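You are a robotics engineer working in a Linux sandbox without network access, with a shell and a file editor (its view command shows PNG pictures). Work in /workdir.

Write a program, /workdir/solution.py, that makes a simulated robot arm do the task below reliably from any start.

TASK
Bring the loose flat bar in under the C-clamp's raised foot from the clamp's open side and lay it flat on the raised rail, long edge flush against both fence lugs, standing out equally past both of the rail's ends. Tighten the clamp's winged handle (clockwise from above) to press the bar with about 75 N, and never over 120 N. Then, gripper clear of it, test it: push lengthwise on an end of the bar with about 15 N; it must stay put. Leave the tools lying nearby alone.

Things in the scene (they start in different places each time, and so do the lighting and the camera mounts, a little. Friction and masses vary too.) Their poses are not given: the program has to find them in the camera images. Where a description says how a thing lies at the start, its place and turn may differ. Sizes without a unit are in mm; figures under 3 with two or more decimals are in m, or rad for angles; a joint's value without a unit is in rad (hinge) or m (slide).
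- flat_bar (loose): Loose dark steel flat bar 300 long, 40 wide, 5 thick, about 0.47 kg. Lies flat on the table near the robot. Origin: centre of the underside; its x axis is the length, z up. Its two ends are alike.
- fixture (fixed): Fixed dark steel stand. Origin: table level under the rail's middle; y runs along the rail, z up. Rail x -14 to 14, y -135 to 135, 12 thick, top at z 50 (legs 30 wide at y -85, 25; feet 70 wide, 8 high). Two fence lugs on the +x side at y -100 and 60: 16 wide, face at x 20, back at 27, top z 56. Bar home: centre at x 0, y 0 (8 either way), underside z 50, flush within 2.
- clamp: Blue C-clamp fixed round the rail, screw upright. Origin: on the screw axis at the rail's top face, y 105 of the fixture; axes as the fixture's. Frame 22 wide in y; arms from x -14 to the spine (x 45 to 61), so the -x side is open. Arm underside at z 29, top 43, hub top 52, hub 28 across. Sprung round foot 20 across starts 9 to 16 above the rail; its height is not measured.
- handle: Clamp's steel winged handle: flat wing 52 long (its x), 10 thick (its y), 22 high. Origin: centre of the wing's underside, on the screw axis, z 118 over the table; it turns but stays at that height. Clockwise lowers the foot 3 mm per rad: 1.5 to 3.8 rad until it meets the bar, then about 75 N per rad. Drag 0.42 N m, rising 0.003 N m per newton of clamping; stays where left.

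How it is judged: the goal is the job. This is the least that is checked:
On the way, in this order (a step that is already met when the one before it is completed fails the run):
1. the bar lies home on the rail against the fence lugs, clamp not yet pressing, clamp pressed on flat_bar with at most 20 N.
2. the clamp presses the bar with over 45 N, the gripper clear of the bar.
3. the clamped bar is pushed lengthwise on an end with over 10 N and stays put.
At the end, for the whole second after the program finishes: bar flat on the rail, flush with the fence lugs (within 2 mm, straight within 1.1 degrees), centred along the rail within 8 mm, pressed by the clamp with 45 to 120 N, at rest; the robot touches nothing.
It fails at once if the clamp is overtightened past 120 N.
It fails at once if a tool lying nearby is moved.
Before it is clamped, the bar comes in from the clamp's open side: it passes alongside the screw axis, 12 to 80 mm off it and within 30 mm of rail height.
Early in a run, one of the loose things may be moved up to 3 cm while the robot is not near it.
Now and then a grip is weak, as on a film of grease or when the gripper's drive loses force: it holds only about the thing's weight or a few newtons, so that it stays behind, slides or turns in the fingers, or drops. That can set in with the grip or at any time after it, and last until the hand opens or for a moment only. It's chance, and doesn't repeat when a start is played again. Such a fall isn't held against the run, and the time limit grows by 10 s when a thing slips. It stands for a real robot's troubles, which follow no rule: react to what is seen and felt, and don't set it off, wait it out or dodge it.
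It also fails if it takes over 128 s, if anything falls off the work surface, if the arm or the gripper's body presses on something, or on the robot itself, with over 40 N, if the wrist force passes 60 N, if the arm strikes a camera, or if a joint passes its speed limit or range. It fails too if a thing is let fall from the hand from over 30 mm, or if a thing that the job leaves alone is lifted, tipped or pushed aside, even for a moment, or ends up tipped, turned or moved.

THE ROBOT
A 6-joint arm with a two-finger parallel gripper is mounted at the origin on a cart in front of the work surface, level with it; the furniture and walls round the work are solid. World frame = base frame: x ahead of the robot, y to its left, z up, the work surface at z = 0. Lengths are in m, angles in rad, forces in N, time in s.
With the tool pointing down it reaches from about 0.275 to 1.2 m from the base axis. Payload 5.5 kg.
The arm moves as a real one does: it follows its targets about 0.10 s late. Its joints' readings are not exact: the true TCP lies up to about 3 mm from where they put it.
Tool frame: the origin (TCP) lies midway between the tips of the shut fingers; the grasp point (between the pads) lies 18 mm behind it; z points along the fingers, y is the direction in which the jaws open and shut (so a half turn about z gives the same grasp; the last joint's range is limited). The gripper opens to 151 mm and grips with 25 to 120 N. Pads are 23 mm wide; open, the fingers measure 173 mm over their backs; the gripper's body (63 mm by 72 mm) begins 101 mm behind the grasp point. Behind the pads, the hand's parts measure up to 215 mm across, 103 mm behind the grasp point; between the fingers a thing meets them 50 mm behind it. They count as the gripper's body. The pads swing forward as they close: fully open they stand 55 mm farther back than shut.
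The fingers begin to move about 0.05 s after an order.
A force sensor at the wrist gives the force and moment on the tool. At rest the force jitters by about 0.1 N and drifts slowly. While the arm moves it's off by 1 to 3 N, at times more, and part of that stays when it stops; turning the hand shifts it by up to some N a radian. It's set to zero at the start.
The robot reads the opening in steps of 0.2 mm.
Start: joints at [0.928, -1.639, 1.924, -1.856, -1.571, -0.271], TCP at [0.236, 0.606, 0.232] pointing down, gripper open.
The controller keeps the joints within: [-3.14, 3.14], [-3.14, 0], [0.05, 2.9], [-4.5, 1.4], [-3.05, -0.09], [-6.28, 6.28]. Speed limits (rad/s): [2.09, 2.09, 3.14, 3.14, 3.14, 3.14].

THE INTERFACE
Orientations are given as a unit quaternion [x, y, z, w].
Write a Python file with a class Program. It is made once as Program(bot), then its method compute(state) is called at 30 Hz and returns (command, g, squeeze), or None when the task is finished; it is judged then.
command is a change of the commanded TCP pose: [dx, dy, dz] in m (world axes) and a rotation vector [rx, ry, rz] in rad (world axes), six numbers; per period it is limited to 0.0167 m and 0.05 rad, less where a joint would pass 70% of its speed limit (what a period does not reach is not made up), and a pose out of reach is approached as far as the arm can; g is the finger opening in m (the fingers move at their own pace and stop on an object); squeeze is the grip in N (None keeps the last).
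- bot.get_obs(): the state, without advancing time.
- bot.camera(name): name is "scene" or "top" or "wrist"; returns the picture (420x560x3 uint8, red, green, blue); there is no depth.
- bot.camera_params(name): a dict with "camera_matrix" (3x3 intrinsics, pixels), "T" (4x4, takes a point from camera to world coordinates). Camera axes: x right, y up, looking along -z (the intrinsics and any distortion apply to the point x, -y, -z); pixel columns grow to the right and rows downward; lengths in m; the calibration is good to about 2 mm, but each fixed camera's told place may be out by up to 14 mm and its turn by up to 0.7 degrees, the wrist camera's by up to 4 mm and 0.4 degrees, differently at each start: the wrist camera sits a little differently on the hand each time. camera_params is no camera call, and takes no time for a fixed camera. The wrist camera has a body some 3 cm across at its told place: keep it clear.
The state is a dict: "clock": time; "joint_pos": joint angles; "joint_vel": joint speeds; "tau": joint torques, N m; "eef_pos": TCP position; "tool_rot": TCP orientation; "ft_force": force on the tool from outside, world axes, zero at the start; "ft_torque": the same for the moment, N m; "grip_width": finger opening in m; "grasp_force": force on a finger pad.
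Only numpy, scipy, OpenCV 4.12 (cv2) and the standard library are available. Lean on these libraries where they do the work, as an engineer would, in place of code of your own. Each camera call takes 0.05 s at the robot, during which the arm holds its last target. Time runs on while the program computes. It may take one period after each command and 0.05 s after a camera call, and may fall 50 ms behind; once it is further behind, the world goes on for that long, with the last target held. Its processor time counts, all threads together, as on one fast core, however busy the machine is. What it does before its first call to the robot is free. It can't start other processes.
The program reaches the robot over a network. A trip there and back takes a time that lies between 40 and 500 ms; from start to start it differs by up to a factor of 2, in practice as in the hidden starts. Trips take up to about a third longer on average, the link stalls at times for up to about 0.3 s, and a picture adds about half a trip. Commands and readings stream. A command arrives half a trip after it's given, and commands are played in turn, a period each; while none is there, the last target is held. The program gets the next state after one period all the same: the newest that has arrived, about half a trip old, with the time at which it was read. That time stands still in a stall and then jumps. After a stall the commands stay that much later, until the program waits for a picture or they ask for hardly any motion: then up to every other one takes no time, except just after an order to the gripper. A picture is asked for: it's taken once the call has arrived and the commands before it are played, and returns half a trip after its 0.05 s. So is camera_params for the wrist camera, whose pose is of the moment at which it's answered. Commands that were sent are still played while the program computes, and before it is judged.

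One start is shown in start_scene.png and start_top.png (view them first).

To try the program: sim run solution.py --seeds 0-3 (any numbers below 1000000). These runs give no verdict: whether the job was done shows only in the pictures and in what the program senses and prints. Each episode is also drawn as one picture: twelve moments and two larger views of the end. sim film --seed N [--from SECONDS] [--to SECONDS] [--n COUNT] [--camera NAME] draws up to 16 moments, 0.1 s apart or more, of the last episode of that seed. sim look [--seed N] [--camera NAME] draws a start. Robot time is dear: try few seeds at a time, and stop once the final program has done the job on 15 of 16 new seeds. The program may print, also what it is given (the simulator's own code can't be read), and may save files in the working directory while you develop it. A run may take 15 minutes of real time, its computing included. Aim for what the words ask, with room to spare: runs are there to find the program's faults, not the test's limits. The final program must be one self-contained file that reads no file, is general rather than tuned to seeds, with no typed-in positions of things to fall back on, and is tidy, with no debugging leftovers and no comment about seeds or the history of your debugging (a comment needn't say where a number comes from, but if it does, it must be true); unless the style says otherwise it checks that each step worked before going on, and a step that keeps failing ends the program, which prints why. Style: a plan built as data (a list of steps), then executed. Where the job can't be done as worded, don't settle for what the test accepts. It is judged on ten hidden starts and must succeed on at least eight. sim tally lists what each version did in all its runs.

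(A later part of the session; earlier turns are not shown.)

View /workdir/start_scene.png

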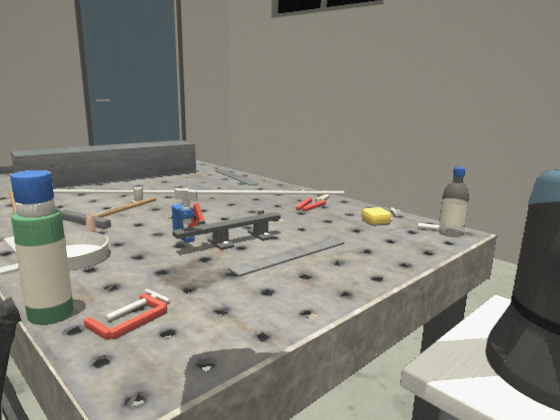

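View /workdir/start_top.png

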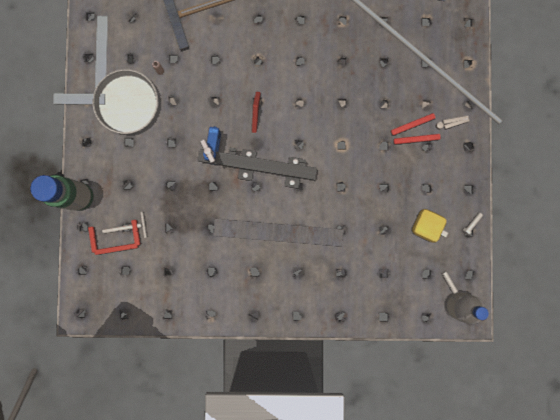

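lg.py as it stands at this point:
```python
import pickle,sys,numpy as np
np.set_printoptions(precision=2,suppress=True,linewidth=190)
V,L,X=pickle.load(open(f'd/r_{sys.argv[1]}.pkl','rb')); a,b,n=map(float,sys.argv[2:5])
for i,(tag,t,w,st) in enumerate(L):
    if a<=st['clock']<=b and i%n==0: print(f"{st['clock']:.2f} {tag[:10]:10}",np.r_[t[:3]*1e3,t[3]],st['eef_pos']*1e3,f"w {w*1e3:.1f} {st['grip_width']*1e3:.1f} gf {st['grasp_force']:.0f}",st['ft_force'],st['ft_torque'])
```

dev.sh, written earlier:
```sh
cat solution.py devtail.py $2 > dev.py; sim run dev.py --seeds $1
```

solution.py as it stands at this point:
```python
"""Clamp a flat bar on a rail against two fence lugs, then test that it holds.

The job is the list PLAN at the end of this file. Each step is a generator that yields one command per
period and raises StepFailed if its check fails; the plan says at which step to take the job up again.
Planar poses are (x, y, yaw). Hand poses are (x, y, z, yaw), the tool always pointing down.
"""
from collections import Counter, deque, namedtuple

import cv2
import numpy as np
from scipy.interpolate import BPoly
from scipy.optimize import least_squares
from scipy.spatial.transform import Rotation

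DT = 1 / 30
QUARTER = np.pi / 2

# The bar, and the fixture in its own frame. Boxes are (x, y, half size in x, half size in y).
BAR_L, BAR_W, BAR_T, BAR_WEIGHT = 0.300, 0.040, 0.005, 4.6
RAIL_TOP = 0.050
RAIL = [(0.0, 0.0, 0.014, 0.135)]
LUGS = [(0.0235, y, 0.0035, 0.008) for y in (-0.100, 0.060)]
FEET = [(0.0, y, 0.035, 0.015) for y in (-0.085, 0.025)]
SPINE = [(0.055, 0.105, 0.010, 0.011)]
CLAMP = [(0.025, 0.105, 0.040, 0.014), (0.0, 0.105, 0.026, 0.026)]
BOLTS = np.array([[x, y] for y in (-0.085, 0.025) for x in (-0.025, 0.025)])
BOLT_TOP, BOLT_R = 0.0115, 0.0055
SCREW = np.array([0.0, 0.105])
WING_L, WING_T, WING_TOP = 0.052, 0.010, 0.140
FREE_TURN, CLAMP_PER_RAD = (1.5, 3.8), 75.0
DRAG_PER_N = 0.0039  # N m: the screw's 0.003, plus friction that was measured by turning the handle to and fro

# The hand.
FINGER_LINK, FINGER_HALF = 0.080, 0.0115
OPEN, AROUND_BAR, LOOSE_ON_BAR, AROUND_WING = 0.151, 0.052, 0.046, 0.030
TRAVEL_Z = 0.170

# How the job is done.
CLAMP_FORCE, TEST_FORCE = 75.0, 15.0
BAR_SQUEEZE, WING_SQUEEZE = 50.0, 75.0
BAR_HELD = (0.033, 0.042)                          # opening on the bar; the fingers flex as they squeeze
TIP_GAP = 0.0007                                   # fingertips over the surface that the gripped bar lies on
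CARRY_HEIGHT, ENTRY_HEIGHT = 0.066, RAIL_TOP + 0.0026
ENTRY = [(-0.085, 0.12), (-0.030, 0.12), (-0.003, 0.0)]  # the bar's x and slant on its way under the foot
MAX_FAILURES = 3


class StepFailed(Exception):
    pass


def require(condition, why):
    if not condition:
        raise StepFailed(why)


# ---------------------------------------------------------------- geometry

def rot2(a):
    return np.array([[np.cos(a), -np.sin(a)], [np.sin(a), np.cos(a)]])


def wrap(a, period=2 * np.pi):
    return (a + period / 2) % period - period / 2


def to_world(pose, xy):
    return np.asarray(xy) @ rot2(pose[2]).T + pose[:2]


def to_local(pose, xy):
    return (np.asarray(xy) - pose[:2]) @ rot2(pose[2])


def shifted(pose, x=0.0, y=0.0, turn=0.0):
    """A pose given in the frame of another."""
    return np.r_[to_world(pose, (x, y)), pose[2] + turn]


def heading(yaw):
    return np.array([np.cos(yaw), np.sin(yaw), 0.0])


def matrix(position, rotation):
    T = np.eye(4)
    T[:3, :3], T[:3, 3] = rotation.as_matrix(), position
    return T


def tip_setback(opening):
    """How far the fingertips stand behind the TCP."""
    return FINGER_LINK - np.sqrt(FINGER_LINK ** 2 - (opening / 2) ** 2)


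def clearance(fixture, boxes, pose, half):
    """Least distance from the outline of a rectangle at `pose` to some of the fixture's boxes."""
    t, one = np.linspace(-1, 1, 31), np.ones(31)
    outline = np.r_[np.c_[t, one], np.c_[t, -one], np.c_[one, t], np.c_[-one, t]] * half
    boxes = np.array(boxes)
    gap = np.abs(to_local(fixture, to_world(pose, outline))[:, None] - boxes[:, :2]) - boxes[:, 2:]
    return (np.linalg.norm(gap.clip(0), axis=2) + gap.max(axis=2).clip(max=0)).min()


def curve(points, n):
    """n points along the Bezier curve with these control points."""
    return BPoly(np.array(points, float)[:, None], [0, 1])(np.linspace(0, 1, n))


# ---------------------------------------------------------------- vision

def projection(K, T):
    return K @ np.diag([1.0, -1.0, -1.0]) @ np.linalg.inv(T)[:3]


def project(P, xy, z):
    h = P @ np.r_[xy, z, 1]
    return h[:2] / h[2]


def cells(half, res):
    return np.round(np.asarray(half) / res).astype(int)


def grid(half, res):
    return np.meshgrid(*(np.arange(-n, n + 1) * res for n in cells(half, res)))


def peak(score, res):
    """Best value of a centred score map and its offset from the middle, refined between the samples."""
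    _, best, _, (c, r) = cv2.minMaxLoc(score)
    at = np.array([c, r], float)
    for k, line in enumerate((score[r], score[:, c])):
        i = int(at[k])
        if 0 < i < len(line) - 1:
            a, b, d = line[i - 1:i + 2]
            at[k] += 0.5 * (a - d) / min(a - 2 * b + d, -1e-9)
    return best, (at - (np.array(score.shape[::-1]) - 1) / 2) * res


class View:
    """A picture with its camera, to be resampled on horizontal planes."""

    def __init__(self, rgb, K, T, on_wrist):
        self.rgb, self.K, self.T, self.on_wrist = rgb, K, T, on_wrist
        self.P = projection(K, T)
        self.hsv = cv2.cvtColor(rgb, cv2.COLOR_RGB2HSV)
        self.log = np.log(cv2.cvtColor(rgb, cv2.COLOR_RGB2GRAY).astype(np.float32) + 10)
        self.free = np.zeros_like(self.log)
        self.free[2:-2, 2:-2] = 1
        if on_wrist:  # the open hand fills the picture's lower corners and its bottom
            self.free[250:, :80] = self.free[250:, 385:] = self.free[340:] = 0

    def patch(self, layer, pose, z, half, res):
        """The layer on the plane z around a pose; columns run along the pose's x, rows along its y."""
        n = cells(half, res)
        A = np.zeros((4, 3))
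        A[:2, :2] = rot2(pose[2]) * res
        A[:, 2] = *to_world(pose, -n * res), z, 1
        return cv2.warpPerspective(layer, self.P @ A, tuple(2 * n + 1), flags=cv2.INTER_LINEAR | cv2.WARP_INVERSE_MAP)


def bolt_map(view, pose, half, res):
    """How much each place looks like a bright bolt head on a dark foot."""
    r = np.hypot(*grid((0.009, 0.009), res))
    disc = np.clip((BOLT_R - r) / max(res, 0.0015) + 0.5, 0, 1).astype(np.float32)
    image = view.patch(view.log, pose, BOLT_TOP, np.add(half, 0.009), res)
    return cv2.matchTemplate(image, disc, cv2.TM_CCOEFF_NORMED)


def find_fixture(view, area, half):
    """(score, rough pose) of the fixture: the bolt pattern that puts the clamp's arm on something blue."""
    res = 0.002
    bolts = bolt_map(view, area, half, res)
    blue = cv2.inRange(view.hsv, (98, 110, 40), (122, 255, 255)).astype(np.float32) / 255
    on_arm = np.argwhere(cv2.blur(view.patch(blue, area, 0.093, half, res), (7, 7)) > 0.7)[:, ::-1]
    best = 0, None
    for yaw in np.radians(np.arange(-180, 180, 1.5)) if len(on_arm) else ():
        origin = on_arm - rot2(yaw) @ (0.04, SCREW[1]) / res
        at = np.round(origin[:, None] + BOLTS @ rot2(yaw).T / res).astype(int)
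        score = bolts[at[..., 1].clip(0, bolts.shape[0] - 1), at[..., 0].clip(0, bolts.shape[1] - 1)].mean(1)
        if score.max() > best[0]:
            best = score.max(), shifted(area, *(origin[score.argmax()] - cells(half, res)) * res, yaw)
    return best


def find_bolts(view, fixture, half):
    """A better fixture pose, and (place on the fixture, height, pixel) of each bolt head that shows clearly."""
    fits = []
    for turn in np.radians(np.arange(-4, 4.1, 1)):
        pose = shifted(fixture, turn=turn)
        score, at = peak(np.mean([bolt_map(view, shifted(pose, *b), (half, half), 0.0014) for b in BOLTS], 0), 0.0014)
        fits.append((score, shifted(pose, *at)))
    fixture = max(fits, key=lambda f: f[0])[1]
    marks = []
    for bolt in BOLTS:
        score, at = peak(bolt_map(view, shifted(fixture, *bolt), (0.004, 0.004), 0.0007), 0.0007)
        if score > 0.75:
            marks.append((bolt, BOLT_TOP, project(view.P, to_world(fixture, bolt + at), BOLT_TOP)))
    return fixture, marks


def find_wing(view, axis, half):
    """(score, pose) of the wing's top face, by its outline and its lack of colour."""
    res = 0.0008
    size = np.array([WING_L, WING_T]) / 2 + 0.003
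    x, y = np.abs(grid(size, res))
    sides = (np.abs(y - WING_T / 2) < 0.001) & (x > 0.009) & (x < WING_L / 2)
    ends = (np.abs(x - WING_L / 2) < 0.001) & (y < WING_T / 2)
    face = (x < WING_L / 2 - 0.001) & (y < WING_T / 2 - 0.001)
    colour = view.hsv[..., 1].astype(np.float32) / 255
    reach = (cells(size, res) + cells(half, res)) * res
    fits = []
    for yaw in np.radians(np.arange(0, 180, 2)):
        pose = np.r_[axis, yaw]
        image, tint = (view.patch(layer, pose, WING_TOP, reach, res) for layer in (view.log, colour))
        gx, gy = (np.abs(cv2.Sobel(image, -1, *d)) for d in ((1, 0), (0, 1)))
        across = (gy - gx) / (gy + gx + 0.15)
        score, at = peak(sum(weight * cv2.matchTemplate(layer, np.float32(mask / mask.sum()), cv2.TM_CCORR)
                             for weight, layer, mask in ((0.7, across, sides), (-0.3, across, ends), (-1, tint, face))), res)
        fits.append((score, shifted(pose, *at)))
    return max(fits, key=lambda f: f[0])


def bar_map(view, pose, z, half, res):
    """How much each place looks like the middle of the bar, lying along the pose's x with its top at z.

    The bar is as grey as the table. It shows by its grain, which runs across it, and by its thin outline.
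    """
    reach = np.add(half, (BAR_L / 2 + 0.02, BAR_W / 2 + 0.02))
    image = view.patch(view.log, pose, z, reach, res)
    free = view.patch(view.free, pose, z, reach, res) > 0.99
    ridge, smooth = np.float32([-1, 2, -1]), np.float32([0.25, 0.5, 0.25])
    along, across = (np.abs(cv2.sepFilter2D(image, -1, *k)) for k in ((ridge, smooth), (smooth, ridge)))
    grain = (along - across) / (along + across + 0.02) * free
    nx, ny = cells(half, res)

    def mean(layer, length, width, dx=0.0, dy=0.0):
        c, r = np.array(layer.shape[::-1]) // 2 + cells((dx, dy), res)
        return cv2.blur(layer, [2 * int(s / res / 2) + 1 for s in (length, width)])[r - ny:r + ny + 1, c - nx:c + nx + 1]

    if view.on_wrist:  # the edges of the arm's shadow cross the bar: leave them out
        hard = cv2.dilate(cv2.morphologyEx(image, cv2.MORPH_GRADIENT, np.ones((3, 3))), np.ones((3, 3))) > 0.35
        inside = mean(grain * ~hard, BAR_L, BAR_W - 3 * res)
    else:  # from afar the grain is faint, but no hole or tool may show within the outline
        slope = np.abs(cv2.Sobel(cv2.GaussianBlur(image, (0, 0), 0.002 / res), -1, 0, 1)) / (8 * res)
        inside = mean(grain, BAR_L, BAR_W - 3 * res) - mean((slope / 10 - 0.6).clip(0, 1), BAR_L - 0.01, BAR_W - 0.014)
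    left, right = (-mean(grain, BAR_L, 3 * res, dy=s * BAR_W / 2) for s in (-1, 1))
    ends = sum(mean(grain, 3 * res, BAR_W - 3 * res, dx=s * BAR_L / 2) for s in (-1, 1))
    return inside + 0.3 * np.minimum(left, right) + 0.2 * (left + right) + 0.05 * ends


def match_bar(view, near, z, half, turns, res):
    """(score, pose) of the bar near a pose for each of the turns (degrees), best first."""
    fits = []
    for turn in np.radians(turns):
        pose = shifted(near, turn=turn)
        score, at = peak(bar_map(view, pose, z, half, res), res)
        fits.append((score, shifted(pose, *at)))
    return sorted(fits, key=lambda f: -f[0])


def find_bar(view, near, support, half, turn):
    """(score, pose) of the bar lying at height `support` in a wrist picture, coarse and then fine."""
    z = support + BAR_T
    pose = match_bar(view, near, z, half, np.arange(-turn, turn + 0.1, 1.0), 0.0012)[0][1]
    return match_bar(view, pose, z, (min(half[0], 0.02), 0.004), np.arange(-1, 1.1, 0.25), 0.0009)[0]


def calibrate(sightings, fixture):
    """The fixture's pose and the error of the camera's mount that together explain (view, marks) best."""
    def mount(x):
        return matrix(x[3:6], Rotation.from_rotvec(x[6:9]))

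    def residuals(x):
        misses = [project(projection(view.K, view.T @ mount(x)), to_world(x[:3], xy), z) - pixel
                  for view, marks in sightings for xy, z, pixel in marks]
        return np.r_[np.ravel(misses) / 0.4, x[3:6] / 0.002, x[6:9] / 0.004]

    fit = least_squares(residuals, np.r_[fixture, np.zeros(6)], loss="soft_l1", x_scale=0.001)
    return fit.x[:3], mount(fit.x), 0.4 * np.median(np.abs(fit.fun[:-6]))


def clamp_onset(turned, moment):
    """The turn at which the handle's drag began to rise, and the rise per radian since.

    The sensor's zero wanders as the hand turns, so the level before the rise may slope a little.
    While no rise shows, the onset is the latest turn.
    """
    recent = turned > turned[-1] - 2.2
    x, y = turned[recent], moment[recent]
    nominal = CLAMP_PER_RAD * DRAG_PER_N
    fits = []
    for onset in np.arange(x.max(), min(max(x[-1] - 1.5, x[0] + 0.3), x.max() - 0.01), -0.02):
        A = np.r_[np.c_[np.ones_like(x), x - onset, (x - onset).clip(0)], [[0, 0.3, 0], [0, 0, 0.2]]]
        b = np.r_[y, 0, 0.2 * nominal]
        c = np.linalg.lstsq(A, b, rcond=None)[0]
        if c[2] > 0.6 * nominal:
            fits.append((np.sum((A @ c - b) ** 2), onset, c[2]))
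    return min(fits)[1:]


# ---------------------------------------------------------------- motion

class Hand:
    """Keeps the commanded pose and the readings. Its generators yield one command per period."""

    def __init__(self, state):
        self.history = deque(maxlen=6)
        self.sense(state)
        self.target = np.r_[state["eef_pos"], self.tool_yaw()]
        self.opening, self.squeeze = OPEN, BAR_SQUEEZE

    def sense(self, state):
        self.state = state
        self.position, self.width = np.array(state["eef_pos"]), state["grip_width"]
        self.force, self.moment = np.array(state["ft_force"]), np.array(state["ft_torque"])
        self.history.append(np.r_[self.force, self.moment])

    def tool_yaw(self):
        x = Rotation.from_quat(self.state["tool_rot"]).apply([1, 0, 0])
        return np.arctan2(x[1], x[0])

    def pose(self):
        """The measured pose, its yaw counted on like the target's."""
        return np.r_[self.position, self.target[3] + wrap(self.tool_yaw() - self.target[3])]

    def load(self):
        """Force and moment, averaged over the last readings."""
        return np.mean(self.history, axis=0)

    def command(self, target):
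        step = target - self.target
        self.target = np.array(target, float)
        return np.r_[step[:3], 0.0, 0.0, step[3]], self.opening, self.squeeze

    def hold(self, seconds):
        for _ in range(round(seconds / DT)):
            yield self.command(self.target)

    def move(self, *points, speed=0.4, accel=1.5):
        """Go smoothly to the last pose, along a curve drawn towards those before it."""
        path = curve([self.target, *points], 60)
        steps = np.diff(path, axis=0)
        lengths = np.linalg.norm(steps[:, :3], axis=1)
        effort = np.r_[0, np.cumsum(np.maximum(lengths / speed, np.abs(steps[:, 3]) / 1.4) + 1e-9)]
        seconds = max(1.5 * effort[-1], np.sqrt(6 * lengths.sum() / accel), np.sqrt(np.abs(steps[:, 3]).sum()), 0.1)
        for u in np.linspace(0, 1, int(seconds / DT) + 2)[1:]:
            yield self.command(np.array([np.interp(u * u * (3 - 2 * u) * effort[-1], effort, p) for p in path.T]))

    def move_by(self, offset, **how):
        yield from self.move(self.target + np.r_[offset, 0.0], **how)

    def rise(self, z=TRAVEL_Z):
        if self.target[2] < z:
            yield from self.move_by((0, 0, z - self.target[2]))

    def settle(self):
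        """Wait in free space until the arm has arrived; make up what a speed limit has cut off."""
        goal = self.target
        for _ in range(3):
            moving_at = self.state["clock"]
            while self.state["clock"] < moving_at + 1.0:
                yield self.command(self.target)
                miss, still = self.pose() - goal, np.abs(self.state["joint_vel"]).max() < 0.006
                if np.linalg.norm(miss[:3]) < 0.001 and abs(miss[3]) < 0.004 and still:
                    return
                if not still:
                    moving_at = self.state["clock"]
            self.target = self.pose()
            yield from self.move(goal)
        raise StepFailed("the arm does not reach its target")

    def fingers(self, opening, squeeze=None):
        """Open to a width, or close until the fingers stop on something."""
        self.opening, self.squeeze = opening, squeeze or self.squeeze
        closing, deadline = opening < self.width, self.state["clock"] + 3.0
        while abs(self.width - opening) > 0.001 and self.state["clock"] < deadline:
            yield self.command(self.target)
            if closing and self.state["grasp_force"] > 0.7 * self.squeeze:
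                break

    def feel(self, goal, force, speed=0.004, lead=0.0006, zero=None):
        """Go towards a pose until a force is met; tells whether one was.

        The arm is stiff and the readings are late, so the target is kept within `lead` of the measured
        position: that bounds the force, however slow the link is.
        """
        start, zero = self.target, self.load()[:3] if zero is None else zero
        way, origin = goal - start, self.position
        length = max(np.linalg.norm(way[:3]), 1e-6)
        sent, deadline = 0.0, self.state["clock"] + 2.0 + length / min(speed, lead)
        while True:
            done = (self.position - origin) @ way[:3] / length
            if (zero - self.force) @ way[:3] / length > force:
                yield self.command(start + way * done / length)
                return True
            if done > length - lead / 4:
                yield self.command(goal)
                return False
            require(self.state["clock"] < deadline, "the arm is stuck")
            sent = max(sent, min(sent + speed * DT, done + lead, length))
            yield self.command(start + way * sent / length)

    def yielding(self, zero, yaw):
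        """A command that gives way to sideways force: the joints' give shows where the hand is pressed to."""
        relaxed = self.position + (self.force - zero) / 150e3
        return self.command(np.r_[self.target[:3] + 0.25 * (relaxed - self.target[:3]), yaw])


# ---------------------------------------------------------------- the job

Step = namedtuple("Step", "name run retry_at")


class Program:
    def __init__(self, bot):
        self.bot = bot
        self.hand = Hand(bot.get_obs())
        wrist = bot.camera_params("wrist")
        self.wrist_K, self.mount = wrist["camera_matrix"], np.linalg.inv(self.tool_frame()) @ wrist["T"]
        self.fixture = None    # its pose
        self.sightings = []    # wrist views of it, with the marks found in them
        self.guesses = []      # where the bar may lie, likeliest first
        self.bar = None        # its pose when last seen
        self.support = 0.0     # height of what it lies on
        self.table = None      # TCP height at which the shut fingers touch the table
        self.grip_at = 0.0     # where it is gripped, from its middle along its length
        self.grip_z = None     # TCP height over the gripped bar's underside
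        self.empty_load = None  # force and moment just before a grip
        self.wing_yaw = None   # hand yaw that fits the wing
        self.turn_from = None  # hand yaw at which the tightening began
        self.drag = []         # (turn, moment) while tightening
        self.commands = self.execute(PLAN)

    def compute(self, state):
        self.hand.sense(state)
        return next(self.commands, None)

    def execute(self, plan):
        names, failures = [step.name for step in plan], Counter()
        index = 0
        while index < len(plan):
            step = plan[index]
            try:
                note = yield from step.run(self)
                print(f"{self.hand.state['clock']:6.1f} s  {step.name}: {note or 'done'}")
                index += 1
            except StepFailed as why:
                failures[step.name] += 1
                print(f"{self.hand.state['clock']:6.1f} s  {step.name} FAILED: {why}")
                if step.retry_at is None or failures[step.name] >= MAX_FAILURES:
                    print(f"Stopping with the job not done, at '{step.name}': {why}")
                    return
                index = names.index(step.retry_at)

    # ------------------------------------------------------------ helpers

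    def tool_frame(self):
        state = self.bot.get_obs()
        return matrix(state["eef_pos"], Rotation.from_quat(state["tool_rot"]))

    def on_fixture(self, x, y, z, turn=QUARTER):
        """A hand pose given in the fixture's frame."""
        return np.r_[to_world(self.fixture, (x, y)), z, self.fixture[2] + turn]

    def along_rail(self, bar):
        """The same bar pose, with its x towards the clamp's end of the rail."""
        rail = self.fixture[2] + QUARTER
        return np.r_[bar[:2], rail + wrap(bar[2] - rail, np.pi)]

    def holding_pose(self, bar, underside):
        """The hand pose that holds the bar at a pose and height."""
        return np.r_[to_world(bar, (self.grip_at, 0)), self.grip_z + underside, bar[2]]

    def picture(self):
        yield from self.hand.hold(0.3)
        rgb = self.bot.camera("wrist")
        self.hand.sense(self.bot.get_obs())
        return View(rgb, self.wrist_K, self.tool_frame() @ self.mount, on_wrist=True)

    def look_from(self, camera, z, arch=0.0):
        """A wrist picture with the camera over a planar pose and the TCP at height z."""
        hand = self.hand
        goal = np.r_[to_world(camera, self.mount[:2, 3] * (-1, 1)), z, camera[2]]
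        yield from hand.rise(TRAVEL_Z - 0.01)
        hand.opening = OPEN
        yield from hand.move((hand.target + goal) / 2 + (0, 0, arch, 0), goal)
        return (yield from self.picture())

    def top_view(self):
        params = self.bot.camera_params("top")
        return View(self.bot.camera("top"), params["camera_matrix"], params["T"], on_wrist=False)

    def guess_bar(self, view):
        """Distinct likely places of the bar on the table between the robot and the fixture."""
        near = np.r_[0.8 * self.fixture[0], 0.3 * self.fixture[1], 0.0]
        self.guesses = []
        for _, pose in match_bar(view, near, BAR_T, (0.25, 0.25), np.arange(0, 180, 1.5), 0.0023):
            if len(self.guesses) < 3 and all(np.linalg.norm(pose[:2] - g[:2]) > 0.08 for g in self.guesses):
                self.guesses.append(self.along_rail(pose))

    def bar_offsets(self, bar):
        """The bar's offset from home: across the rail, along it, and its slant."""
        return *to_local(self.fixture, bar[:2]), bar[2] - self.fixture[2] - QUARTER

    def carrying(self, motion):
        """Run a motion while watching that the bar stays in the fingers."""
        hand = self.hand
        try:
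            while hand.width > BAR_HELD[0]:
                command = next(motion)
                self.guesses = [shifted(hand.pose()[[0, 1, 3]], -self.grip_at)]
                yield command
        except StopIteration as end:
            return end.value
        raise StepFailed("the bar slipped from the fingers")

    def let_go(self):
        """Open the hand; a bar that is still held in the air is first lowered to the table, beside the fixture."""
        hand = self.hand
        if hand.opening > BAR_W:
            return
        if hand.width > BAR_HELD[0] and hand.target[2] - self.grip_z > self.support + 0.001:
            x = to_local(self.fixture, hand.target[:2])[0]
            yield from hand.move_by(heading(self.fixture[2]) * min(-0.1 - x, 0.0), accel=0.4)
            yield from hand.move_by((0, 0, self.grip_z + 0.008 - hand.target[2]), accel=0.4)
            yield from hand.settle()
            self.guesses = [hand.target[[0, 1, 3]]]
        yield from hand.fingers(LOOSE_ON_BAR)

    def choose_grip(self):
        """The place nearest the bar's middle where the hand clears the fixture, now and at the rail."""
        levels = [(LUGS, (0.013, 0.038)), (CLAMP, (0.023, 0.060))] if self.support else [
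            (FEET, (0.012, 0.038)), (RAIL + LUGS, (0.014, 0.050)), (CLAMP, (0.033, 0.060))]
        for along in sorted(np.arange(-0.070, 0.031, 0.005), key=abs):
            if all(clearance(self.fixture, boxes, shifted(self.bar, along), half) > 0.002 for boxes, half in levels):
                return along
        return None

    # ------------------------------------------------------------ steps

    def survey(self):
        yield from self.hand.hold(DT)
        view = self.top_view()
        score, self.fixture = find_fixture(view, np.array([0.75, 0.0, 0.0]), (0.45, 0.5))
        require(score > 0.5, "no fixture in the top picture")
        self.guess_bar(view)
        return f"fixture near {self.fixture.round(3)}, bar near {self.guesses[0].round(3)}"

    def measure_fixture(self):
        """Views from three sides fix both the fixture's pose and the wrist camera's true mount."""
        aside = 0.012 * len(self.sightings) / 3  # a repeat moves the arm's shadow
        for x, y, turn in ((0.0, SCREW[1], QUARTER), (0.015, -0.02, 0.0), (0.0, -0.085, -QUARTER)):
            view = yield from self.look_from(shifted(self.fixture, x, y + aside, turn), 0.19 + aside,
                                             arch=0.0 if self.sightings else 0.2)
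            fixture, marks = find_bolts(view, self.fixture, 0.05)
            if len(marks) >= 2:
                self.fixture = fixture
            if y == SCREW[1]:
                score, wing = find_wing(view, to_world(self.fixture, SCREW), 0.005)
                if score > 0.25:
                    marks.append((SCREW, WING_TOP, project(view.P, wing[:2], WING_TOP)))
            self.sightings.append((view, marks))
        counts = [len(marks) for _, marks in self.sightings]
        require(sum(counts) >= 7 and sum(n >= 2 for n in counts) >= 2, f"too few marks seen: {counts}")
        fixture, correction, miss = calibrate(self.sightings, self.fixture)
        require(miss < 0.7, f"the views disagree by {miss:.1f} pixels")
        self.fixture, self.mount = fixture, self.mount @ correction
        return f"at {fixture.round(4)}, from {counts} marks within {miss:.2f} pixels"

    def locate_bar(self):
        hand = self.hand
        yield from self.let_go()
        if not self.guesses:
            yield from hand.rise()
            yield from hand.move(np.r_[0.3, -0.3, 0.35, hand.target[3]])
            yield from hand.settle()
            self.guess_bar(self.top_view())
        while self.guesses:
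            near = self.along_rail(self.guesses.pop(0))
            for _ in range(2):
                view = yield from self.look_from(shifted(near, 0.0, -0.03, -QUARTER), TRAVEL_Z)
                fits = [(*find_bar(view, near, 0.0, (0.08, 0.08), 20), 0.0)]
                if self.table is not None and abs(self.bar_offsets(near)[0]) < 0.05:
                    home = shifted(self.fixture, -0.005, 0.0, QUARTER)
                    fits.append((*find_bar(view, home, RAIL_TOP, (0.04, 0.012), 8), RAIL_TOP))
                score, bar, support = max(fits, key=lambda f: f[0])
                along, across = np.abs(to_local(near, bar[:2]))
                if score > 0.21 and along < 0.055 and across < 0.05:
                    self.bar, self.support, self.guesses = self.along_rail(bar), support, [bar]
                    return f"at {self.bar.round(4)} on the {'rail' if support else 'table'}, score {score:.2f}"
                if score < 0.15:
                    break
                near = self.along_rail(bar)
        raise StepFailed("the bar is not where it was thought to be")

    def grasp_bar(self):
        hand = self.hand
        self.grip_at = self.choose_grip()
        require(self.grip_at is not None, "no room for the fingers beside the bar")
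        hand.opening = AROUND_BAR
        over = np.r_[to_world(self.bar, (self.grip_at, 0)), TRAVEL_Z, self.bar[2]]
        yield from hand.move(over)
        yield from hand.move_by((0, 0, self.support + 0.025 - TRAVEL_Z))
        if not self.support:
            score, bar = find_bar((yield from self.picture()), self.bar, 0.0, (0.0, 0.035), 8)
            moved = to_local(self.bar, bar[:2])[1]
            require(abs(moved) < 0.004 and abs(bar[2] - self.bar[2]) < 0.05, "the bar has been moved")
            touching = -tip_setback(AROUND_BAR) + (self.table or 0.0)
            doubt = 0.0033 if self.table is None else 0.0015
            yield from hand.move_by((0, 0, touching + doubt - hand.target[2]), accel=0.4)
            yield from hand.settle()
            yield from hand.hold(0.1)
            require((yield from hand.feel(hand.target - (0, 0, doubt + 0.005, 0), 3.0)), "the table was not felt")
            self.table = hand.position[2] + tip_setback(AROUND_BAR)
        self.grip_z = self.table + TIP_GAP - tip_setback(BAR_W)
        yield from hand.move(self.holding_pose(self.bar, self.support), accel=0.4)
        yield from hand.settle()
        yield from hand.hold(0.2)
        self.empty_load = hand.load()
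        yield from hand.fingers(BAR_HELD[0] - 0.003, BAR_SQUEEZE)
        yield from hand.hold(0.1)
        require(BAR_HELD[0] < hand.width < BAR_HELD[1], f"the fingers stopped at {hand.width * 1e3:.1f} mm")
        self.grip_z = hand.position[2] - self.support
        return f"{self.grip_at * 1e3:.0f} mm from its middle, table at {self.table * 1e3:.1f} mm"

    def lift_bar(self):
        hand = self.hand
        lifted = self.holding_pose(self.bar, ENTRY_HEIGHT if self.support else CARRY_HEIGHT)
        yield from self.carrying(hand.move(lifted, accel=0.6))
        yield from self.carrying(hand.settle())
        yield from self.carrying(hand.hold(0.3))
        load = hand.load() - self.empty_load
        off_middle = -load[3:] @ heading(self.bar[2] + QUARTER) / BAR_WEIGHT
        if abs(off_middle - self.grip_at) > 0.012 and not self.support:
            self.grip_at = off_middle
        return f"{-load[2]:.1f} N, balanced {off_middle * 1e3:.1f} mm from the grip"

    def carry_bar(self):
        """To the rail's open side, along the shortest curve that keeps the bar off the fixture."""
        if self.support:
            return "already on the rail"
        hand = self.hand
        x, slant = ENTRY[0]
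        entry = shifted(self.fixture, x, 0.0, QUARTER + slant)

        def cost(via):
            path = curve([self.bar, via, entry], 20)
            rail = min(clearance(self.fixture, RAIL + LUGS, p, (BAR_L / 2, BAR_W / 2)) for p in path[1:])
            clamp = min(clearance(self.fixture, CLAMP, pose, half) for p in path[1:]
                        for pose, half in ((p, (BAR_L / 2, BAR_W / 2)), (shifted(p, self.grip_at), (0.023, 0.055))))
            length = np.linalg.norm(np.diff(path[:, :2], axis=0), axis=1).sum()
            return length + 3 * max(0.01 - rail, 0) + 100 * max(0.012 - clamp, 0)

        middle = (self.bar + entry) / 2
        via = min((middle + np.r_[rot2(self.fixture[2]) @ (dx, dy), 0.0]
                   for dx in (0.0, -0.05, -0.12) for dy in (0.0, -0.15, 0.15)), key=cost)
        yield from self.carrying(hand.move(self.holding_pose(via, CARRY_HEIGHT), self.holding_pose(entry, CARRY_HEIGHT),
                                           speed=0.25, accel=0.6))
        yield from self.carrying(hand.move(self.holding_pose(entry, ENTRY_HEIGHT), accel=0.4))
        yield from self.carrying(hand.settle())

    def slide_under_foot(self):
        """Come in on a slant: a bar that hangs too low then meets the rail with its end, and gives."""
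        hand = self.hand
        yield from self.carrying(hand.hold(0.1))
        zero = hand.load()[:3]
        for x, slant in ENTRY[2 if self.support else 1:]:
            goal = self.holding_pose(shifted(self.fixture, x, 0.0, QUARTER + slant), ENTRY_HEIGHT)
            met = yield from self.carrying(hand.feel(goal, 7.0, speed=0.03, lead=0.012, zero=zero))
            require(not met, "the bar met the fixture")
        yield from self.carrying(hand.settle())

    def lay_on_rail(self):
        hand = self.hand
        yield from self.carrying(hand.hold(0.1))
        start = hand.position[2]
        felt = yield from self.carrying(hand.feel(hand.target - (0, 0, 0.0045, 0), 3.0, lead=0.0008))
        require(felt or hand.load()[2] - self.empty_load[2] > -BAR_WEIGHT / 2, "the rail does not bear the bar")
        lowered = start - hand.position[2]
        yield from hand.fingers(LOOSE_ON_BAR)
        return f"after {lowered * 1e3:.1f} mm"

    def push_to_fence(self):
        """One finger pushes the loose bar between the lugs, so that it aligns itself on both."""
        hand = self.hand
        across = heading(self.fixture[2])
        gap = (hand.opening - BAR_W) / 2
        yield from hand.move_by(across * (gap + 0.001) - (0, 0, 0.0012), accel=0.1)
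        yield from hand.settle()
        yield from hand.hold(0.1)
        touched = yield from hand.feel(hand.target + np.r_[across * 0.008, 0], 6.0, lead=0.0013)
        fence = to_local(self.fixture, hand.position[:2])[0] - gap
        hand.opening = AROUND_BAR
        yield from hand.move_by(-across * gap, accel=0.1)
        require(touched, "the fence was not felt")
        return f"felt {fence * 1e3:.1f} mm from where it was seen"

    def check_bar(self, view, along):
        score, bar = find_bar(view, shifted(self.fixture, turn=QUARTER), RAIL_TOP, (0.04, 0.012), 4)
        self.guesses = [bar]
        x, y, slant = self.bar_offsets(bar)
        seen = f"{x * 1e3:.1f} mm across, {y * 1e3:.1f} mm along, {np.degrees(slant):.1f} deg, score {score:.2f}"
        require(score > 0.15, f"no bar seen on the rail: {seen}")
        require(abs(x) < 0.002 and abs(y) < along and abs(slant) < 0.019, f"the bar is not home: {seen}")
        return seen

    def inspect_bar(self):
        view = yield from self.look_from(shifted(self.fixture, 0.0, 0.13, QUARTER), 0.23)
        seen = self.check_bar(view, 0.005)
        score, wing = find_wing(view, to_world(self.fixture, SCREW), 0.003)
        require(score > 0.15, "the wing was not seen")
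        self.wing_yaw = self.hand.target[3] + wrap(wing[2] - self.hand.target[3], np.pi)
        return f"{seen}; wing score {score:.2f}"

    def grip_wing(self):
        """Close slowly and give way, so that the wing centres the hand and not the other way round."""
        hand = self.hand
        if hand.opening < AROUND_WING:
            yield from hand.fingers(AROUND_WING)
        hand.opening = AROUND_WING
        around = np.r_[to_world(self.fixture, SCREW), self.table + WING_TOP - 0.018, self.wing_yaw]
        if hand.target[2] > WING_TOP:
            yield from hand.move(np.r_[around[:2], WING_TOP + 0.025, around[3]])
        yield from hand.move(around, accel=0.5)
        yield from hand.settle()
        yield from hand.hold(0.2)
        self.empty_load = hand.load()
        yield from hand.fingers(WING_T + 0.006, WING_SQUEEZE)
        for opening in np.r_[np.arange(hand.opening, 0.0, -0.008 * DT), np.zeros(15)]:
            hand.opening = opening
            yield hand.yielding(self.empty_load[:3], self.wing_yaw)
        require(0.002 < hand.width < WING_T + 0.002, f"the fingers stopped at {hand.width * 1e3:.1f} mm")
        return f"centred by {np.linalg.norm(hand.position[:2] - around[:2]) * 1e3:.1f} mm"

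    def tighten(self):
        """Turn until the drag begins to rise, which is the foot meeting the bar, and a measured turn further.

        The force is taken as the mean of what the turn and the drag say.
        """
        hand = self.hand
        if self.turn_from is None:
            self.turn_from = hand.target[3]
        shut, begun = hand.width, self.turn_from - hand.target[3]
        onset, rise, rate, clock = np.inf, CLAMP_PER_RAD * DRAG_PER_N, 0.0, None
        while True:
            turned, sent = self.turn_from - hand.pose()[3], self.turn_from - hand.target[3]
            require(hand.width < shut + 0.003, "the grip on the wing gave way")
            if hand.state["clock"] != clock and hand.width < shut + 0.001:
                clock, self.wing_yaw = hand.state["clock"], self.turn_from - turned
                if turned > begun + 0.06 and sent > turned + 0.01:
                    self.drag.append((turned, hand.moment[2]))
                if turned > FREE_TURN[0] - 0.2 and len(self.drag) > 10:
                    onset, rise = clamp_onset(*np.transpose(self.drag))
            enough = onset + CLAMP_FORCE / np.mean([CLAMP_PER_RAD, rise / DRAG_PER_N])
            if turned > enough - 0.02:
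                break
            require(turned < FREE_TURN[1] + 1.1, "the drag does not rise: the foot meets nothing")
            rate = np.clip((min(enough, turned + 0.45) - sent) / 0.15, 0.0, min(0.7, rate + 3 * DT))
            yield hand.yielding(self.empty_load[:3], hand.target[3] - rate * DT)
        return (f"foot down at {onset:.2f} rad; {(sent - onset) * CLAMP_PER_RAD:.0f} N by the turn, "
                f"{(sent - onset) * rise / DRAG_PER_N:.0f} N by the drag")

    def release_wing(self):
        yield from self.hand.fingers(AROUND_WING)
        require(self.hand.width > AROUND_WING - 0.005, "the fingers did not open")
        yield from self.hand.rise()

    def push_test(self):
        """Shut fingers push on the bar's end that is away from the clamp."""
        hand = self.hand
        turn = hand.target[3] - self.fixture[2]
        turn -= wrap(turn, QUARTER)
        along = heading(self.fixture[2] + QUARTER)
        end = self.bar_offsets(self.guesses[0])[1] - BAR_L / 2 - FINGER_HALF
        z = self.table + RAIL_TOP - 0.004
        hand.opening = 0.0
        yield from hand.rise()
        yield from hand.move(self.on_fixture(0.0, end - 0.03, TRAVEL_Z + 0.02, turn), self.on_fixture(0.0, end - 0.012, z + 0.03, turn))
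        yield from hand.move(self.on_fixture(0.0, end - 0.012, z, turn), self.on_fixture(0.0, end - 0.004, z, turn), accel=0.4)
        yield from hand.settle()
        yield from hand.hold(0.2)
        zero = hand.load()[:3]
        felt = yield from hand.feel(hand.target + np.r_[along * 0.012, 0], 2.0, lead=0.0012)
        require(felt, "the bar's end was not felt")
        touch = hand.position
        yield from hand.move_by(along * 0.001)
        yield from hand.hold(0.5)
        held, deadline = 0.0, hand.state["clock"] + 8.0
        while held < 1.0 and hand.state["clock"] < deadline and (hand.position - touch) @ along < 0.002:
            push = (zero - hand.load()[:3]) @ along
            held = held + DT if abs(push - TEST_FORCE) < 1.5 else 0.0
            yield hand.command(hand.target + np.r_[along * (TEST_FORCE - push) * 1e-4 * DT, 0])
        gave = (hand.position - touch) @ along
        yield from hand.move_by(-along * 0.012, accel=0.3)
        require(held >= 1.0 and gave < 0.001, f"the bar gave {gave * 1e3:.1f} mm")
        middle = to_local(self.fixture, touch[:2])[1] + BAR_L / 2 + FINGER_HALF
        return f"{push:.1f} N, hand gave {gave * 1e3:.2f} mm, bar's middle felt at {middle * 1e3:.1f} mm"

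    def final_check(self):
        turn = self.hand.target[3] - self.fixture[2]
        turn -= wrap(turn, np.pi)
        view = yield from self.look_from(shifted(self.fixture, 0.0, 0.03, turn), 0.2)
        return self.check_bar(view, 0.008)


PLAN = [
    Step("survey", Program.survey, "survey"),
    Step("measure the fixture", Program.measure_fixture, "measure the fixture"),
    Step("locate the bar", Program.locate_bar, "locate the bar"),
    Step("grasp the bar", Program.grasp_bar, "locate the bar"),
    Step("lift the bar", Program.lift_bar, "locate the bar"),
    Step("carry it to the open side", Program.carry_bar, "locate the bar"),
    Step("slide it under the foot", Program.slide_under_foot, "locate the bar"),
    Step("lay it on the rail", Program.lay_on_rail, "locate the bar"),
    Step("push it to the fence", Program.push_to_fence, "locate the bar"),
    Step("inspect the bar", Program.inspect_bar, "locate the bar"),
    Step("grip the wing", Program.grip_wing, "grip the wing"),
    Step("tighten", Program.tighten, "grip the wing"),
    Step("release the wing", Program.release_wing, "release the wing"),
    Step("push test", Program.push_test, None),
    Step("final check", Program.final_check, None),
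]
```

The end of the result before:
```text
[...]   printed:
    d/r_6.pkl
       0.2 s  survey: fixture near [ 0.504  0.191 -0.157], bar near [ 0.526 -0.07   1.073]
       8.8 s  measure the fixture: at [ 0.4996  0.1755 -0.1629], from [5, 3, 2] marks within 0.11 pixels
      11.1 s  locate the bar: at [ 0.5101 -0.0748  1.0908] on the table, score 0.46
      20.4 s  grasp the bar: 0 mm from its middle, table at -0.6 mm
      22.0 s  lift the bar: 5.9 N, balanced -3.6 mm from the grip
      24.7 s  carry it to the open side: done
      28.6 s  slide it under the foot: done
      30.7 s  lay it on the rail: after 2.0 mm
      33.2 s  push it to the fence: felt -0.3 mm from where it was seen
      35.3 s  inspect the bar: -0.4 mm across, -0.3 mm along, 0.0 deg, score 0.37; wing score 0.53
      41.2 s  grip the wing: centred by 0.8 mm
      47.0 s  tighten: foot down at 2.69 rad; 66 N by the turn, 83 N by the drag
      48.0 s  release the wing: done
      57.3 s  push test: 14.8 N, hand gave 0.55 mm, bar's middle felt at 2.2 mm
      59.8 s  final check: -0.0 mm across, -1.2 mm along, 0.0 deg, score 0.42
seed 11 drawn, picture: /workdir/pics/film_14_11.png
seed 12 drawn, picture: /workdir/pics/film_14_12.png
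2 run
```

```bash
cd /workdir; sim film --seed 2 --from 20.5 --to 31 --n 12 --camera scene; python3 lg.py 3 21 30 6 | cut -c1-150
```

```text
picture: /workdir/pics/part_0_2.png
21.04 grasp the  [554.58 123.72  -2.28   1.25] [554.59 123.72  -2.27] w 30.0 52.0 gf 0 [-0.01  0.04 -0.07] [-0.01  0.02  0.01]
21.24 grasp the  [554.58 123.72  -2.28   1.25] [554.59 123.72  -2.27] w 30.0 52.0 gf 0 [-0.02 -0.   -0.04] [-0.01  0.    0.01]
21.44 grasp the  [554.58 123.72  -2.28   1.25] [555.29 123.67  -1.7 ] w 30.0 36.7 gf 51 [-1.24  0.2   7.63] [ 0.15  0.65 -0.  ]
21.64 lift the b [554.58 123.72   4.64   1.25] [555.27 123.67  -1.72] w 30.0 36.7 gf 51 [-0.7   0.2   8.75] [ 0.09  0.48 -0.04]
21.84 lift the b [554.58 123.72  25.04   1.25] [555.26 123.67  -1.72] w 30.0 36.7 gf 51 [-0.72  0.07  8.73] [ 0.1   0.48 -0.02]
22.03 lift the b [554.58 123.72  48.19   1.25] [553.84 123.77   1.82] w 30.0 36.5 gf 52 [ 0.48 -0.56 -5.85] [-0.03  0.04  0.  ]
22.24 lift the b [554.58 123.72  63.06   1.25] [553.93 123.78  20.8 ] w 30.0 36.3 gf 53 [ 0.35 -1.47 -8.09] [ 0.14 -0.12  0.  ]
22.44 lift the b [554.58 123.72  64.27   1.25] [553.77 123.88  43.69] w 30.0 36.3 gf 52 [-1.09 -0.26 -9.45] [ 0.58 -0.07 -0.03]
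22.64 lift the b [554.58 123.72  64.27   1.25] [554.03 123.89  60.53] w 30.0 36.3 gf 52 [ 0.22 -0.11 -6.85] [ 0.58 -0.05 -0.01]
22.84 lift the b [554.58 123.72  64.27   1.25] [554.   123.88  63.67] w 30.0 36.3 gf 52 [ 0.52  0.43 -8.31] [ 0.62 -0.31  0.06]
23.03 lift the b [554.58 123.72  64.27   1.25] [553.92 123.9   63.65] w 30.0 36.3 gf 52 [ 0.78  0.45 -8.26] [ 0.62 -0.34  0.07]
23.24 carry it t [552.33 127.74  64.27   1.25] [553.92 123.91  63.65] w 30.0 36.3 gf 52 [ 0.57  0.55 -8.21] [ 0.62 -0.35  0.07]
23.43 carry it t [541.27 146.71  64.27   1.27] [553.91 123.9   63.65] w 30.0 36.3 gf 52 [ 0.76  0.48 -8.3 ] [ 0.62 -0.35  0.08]
23.64 carry it t [521.56 176.46  64.27   1.29] [552.37 126.65  63.69] w 30.0 35.9 gf 57 [ 0.84 -1.01 -6.59] [ 0.03 -0.18  0.03]
23.83 carry it t [489.98 207.41  64.27   1.33] [543.6  142.13  63.86] w 30.0 35.9 gf 58 [ 0.71 -1.62 -4.53] [-0.17 -0.12  0.  ]
24.03 carry it t [457.86 181.59  64.27   1.4 ] [525.72 169.96  63.87] w 30.0 35.9 gf 58 [ 0.41 -1.81 -6.27] [-0.1  -0.14 -0.02]
24.23 carry it t [450.77 134.36  64.27   1.44] [497.07 201.5   63.93] w 30.0 35.9 gf 58 [ 1.31  1.09 -3.96] [ 0.39 -0.34 -0.02]
24.44 carry it t [449.24  92.23  64.27   1.46] [460.82 188.38  63.81] w 30.0 35.9 gf 58 [-2.59 -0.34 -6.44] [0.06 0.46 0.03]
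24.64 carry it t [449.48  60.57  64.27   1.48] [451.78 147.75  63.9 ] w 30.0 35.9 gf 58 [ 0.81 -1.09 -5.49] [-0.04  0.09  0.01]
24.83 carry it t [449.93  44.28  64.27   1.48] [449.18 105.64  63.89] w 30.0 35.9 gf 58 [-0.48  1.41 -5.7 ] [-0.14  0.04  0.  ]
25.04 carry it t [449.97  43.09  61.62   1.48] [449.    68.94  63.89] w 30.0 35.9 gf 58 [-1.08  0.21 -6.1 ] [-0.23  0.03 -0.01]
25.23 carry it t [449.97  43.09  53.53   1.48] [449.4   48.4   63.88] w 30.0 35.9 gf 58 [ 0.84 -0.98 -5.32] [-0.28  0.01 -0.  ]
25.44 carry it t [449.97  43.09  50.87   1.48] [449.63  43.25  62.69] w 30.0 35.9 gf 58 [-0.03 -0.01 -4.94] [-0.05  0.01  0.01]
25.64 carry it t [449.97  43.09  50.87   1.48] [449.52  43.23  55.44] w 30.0 35.9 gf 58 [ 0.21  0.42 -4.71] [-0.02  0.01 -0.01]
25.83 carry it t [449.97  43.09  50.87   1.48] [449.36  43.28  50.66] w 30.0 35.9 gf 58 [ 0.07  0.02 -5.45] [-0.04  0.03  0.01]
26.04 slide it u [451.92  42.68  50.87   1.48] [449.48  43.23  50.47] w 30.0 35.9 gf 58 [ 0.1   0.07 -5.11] [-0.03  0.02 -0.02]
26.23 slide it u [457.8   41.45  50.87   1.48] [449.48  43.24  50.46] w 30.0 35.9 gf 58 [ 0.21 -0.09 -4.93] [-0.03  0.02  0.  ]
26.44 slide it u [462.89  40.38  50.87   1.48] [450.67  43.05  50.37] w 30.0 35.9 gf 58 [ 0.08  0.   -5.07] [-0.03  0.08  0.  ]
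26.64 slide it u [468.59  39.18  50.87   1.48] [456.35  41.8   50.48] w 30.0 35.9 gf 58 [ 0.27 -0.2  -5.25] [-0.04  0.03 -0.  ]
26.83 slide it u [473.81  38.08  50.87   1.48] [461.57  40.69  50.48] w 30.0 35.9 gf 58 [-0.1  -0.01 -5.03] [-0.04  0.01  0.  ]
27.03 slide it u [478.65  37.06  50.87   1.48] [466.89  39.59  50.47] w 30.0 35.9 gf 58 [-0.24  0.26 -5.48] [-0.05 -0.03 -0.01]
27.24 slide it u [484.45  35.85  50.87   1.48] [472.53  38.38  50.48] w 30.0 35.9 gf 58 [ 0.14  0.12 -6.18] [-0.02  0.    0.  ]
27.44 slide it u [489.6   34.76  50.87   1.48] [477.37  37.38  50.48] w 30.0 35.9 gf 58 [-0.74 -0.08 -5.65] [-0.02  0.05  0.  ]
27.64 slide it u [495.26  33.57  50.87   1.48] [483.03  36.19  50.46] w 30.0 35.9 gf 58 [-0.06 -0.15 -5.53] [-0.04  0.02  0.  ]
27.84 slide it u [500.59  32.45  50.87   1.48] [488.36  35.07  50.48] w 30.0 35.9 gf 58 [-0.94 -0.1  -5.52] [-0.04  0.02  0.  ]
28.04 slide it u [503.79  31.78  50.87   1.48] [493.84  33.91  50.47] w 30.0 35.9 gf 58 [ 0.05 -0.53 -5.37] [-0.03  0.02  0.02]
28.24 slide it u [503.79  31.78  50.87   1.48] [499.26  32.77  50.47] w 30.0 35.9 gf 58 [ 0.54  0.02 -5.1 ] [-0.04  0.01  0.  ]
28.43 slide it u [507.72  31.05  50.87   1.47] [502.88  32.02  50.39] w 30.0 35.9 gf 58 [-1.66  0.8  -4.89] [ 0.27  0.85 -0.3 ]
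28.64 slide it u [513.62  29.96  50.87   1.46] [502.96  32.03  50.25] w 30.0 35.9 gf 58 [-2.16  0.74 -4.9 ] [ 0.27  0.97 -0.32]
28.83 slide it u [519.12  28.95  50.87   1.44] [505.15  31.7   50.04] w 30.0 35.9 gf 58 [-5.59  2.57 -4.33] [ 0.84  2.5  -0.82]
29.04 locate the [503.67  31.92  50.87   1.47] [510.17  30.93  49.39] w 30.0 35.9 gf 59 [-12.25   4.29  -4.08] [ 1.87  5.24 -1.78]
29.23 locate the [489.57  34.88  50.87   1.47] [514.42  30.19  48.87] w 30.0 35.9 gf 61 [-13.51   5.13  -4.74] [ 2.21  6.53 -2.51]
29.44 locate the [472.23  38.53  50.87   1.47] [504.48  31.8   50.15] w 30.0 35.9 gf 58 [ 1.08 -0.09 -4.45] [-0.01 -0.17  0.01]
29.62 locate the [458.13  41.49  50.87   1.47] [493.65  34.03  50.5 ] w 30.0 35.9 gf 58 [ 0.79 -1.42 -5.27] [-0.06 -0.05  0.01]
29.84 locate the [453.51  42.46  50.66   1.47] [475.32  37.92  50.48] w 30.0 35.9 gf 58 [-0.6  -0.41 -6.3 ] [-0.03  0.02  0.01]
```

View /workdir/pics/part_0_2.png

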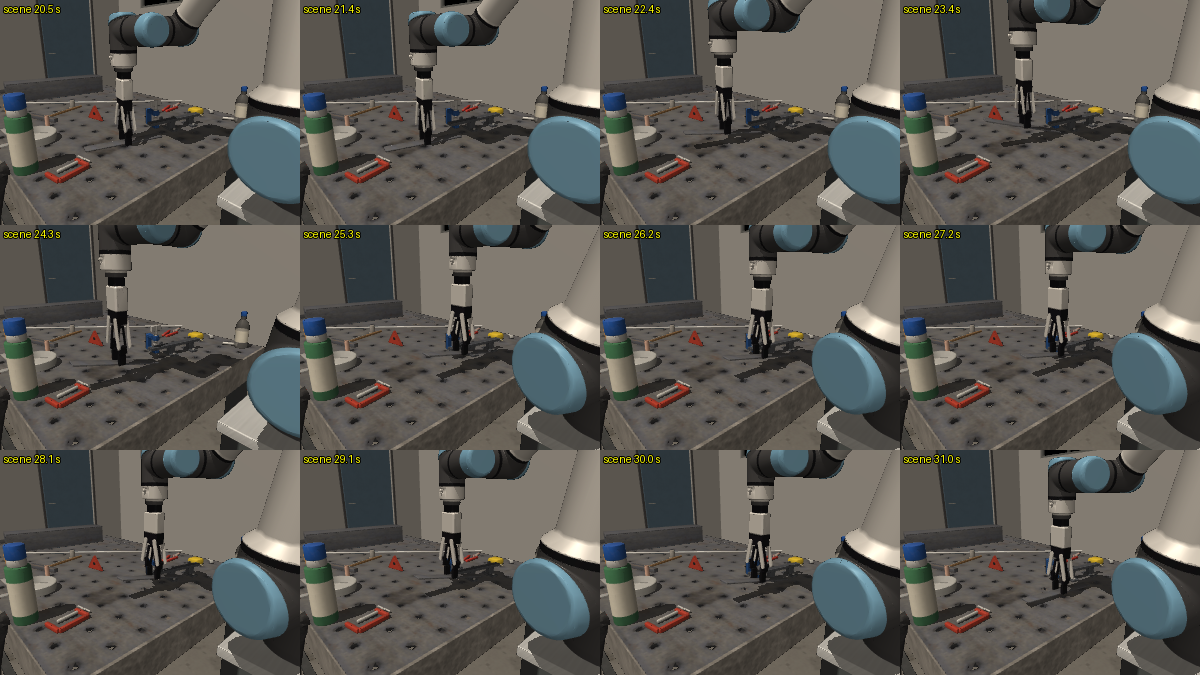

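```bash
cd /workdir; python3 - <<'E'
s=open('solution.py').read()
def rep(a,b):
    global s
    assert s.count(a)==1,(a,s.count(a)); s=s.replace(a,b)
def between(a,b,new):
    global s
    i=s.index(a); j=s.index(b,i); s=s[:i]+new+s[j:]
rep("SPINE = [(0.055, 0.105, 0.010, 0.011)]\nCLAMP = [(0.025, 0.105, 0.040, 0.014), (0.0, 0.105, 0.026, 0.026)]",
"CLAMP = [(0.025, 0.105, 0.040, 0.014)]\nHANDLE = [(0.0, 0.105, 0.026, 0.026)]")
rep("BAR_L, BAR_W, BAR_T, BAR_WEIGHT = 0.300, 0.040, 0.005, 4.6\n","BAR_L, BAR_W, BAR_T, BAR_WEIGHT = 0.300, 0.040, 0.005, 4.6\nBAR_HALF = (BAR_L / 2, BAR_W / 2)\n")
rep("(CLAMP, (0.023, 0.060))]","(CLAMP + HANDLE, (0.023, 0.060))]")
rep("(CLAMP, (0.033, 0.060))]","(CLAMP + HANDLE, (0.033, 0.060))]")
rep("""RAIL + LUGS, p, (BAR_L / 2, BAR_W / 2))""","RAIL + LUGS, p, BAR_HALF)")
rep("""            clamp = min(clearance(self.fixture, CLAMP, pose, half) for p in path[1:]
                        for pose, half in ((p, (BAR_L / 2, BAR_W / 2)), (shifted(p, self.grip_at), (0.023, 0.055))))
""","""            clamp = min(min(clearance(self.fixture, CLAMP, p, BAR_HALF),
                            clearance(self.fixture, CLAMP + HANDLE, shifted(p, self.grip_at), (0.023, 0.055)))
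                        for p in path[1:])
""")
between("    def lift_bar(self):","    def carry_bar",'''    def slide_clear(self):
        """An end of the bar may lie under the rail or the clamp: draw it out before lifting."""
        def room(boxes, pose):
            return clearance(self.fixture, boxes, pose, BAR_HALF)

        if self.support or room(RAIL + LUGS + CLAMP, self.bar) > 0.008:
            return "not needed"
        ways = (self.bar + distance * heading(self.fixture[2] + angle)
                for distance in np.arange(0.01, 0.1, 0.01) for angle in np.radians([180, 135, 225, 90, 270]))
        free = next((p for p in ways if room(RAIL + LUGS + CLAMP, p) > 0.012 and room(FEET, p) > 0.003), None)
        require(free is not None, "no way out from under the fixture")
        yield from self.carrying(self.hand.move(self.holding_pose(self.bar, 0.003), accel=0.4))
        yield from self.carrying(self.hand.move(self.holding_pose(free, 0.003), accel=0.4))
        self.bar = free

    def lift_bar(self):
        hand = self.hand
        lifted = self.holding_pose(self.bar, ENTRY_HEIGHT if self.support else CARRY_HEIGHT)
        yield from self.carrying(hand.move(lifted, accel=0.6))
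        yield from self.carrying(hand.settle())
        yield from self.carrying(hand.hold(0.1))
        load = hand.load() - self.empty_load
        tipping = load[3:] @ heading(self.bar[2] + QUARTER) + self.grip_at * BAR_WEIGHT
        require(self.support or abs(tipping) < 0.3, "an end of the bar is caught")
        return f"it weighs {-load[2]:.1f} N"

''')
rep("""    Step("lift the bar",""","""    Step("slide it clear", Program.slide_clear, "locate the bar"),
    Step("lift the bar",""")
open('solution.py','w').write(s)
E
cat > exp2.py <<'E'

DROP_X=XX
_Q=Program
class Program(_Q):
    n=0
    def compute(s,st):
        c=super().compute(st)
        if c is None: return c
        if s.last=='slide it under the foot' and s.n==0 and to_local(s.fixture,s.hand.target[:2])[0]>DROP_X: s.n=1; print('dropping')
        if 0<s.n<12: s.n+=1; return c[0],0.046,c[2]
        return c
E
sed 's/XX/-0.052/' exp2.py > e.py; echo "MAX_FAILURES=2" >> e.py; bash dev.sh 2 e.py;  sed 's/XX/-0.031/' exp2.py > e.py; echo "MAX_FAILURES=2" >> e.py; bash dev.sh 4 e.py
```

```text
seed 2: ran (35.0 s, 0.73 s of it while the program computed)
  peaks (forces smoothed over 0.04 s; joint_speed as a share of its limit): {'wrist_N': 14.41, 'joint_speed': 0.47}
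  printed:
    d/r_7.pkl
       0.2 s  survey: fixture near [ 0.535 -0.124 -0.209], bar near [0.553 0.122 1.257]
       9.8 s  measure the fixture: at [ 0.5196 -0.1292 -0.207 ], from [5, 4, 4] marks within 0.16 pixels
      12.3 s  locate the bar: at [0.5545 0.1234 1.2523] on the table, score 0.42
      21.5 s  grasp the bar: 0 mm from its middle, table at -0.5 mm
      22.3 s  slide it clear: done
      23.8 s  lift the bar: it weighs 5.2 N
      26.5 s  carry it to the open side: done
    dropping
      28.6 s  slide it under the foot FAILED: the bar slipped from the fingers
      32.3 s  locate the bar: at [ 0.4644 -0.1194  1.4707] on the table, score 0.44
      32.3 s  grasp the bar FAILED: no room for the fingers beside the bar
      33.4 s  locate the bar: at [ 0.4644 -0.119   1.4751] on the table, score 0.46
      33.4 s  grasp the bar FAILED: no room for the fingers beside the bar
    Stopping with the job not done, at 'grasp the bar': no room for the fingers beside the bar
seed 2 drawn, picture: /workdir/pics/film_15_2.png
1 run
seed 4: ran (88.69 s, 1.27 s of it while the program computed)
  peaks (forces smoothed over 0.04 s; joint_speed as a share of its limit): {'wrist_N': 23.38, 'joint_speed': 0.46}
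  printed:
    d/r_8.pkl
       0.1 s  survey: fixture near [ 0.581  0.012 -0.209], bar near [0.438 0.089 1.492]
       9.1 s  measure the fixture: at [ 0.5891  0.0047 -0.2109], from [5, 4, 4] marks within 0.13 pixels
      11.7 s  locate the bar: at [0.4641 0.071  1.5053] on the table, score 0.45
      20.1 s  grasp the bar: 0 mm from its middle, table at -0.7 mm
      20.1 s  slide it clear: not needed
      20.6 s  lift the bar FAILED: the bar slipped from the fingers
      24.1 s  locate the bar: at [0.4643 0.0708 1.5184] on the table, score 0.47
      30.9 s  grasp the bar: 0 mm from its middle, table at -0.7 mm
      30.9 s  slide it clear: not needed
      32.3 s  lift the bar: it weighs 6.0 N
      34.0 s  carry it to the open side: done
    dropping
      36.6 s  slide it under the foot FAILED: the bar slipped from the fingers
      40.0 s  locate the bar FAILED: the bar is not where it was thought to be
      45.2 s  locate the bar: at [0.5199 0.0237 1.0123] on the table, score 0.41
      52.0 s  grasp the bar: 0 mm from its middle, table at -0.6 mm
      53.0 s  slide it clear: done
      54.3 s  lift the bar: it weighs 5.9 N
      55.9 s  carry it to the open side: done
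      59.4 s  slide it under the foot: done
      61.0 s  lay it on the rail: after 1.8 mm
      63.4 s  push it to the fence: felt -0.1 mm from where it was seen
      65.3 s  inspect the bar: -0.1 mm across, -1.8 mm along, 0.0 deg, score 0.37; wing score 0.42
      70.3 s  grip the wing: centred by 0.0 mm
      74.4 s  tighten: foot down at 1.58 rad; 69 N by the turn, 82 N by the drag
      75.5 s  release the wing: done
      84.1 s  push test: 14.7 N, hand gave 0.40 mm, bar's middle felt at 0.2 mm
      87.2 s  final check: -0.4 mm across, -1.8 mm along, 0.2 deg, score 0.40
seed 4 drawn, picture: /workdir/pics/film_16_4.png
1 run
```

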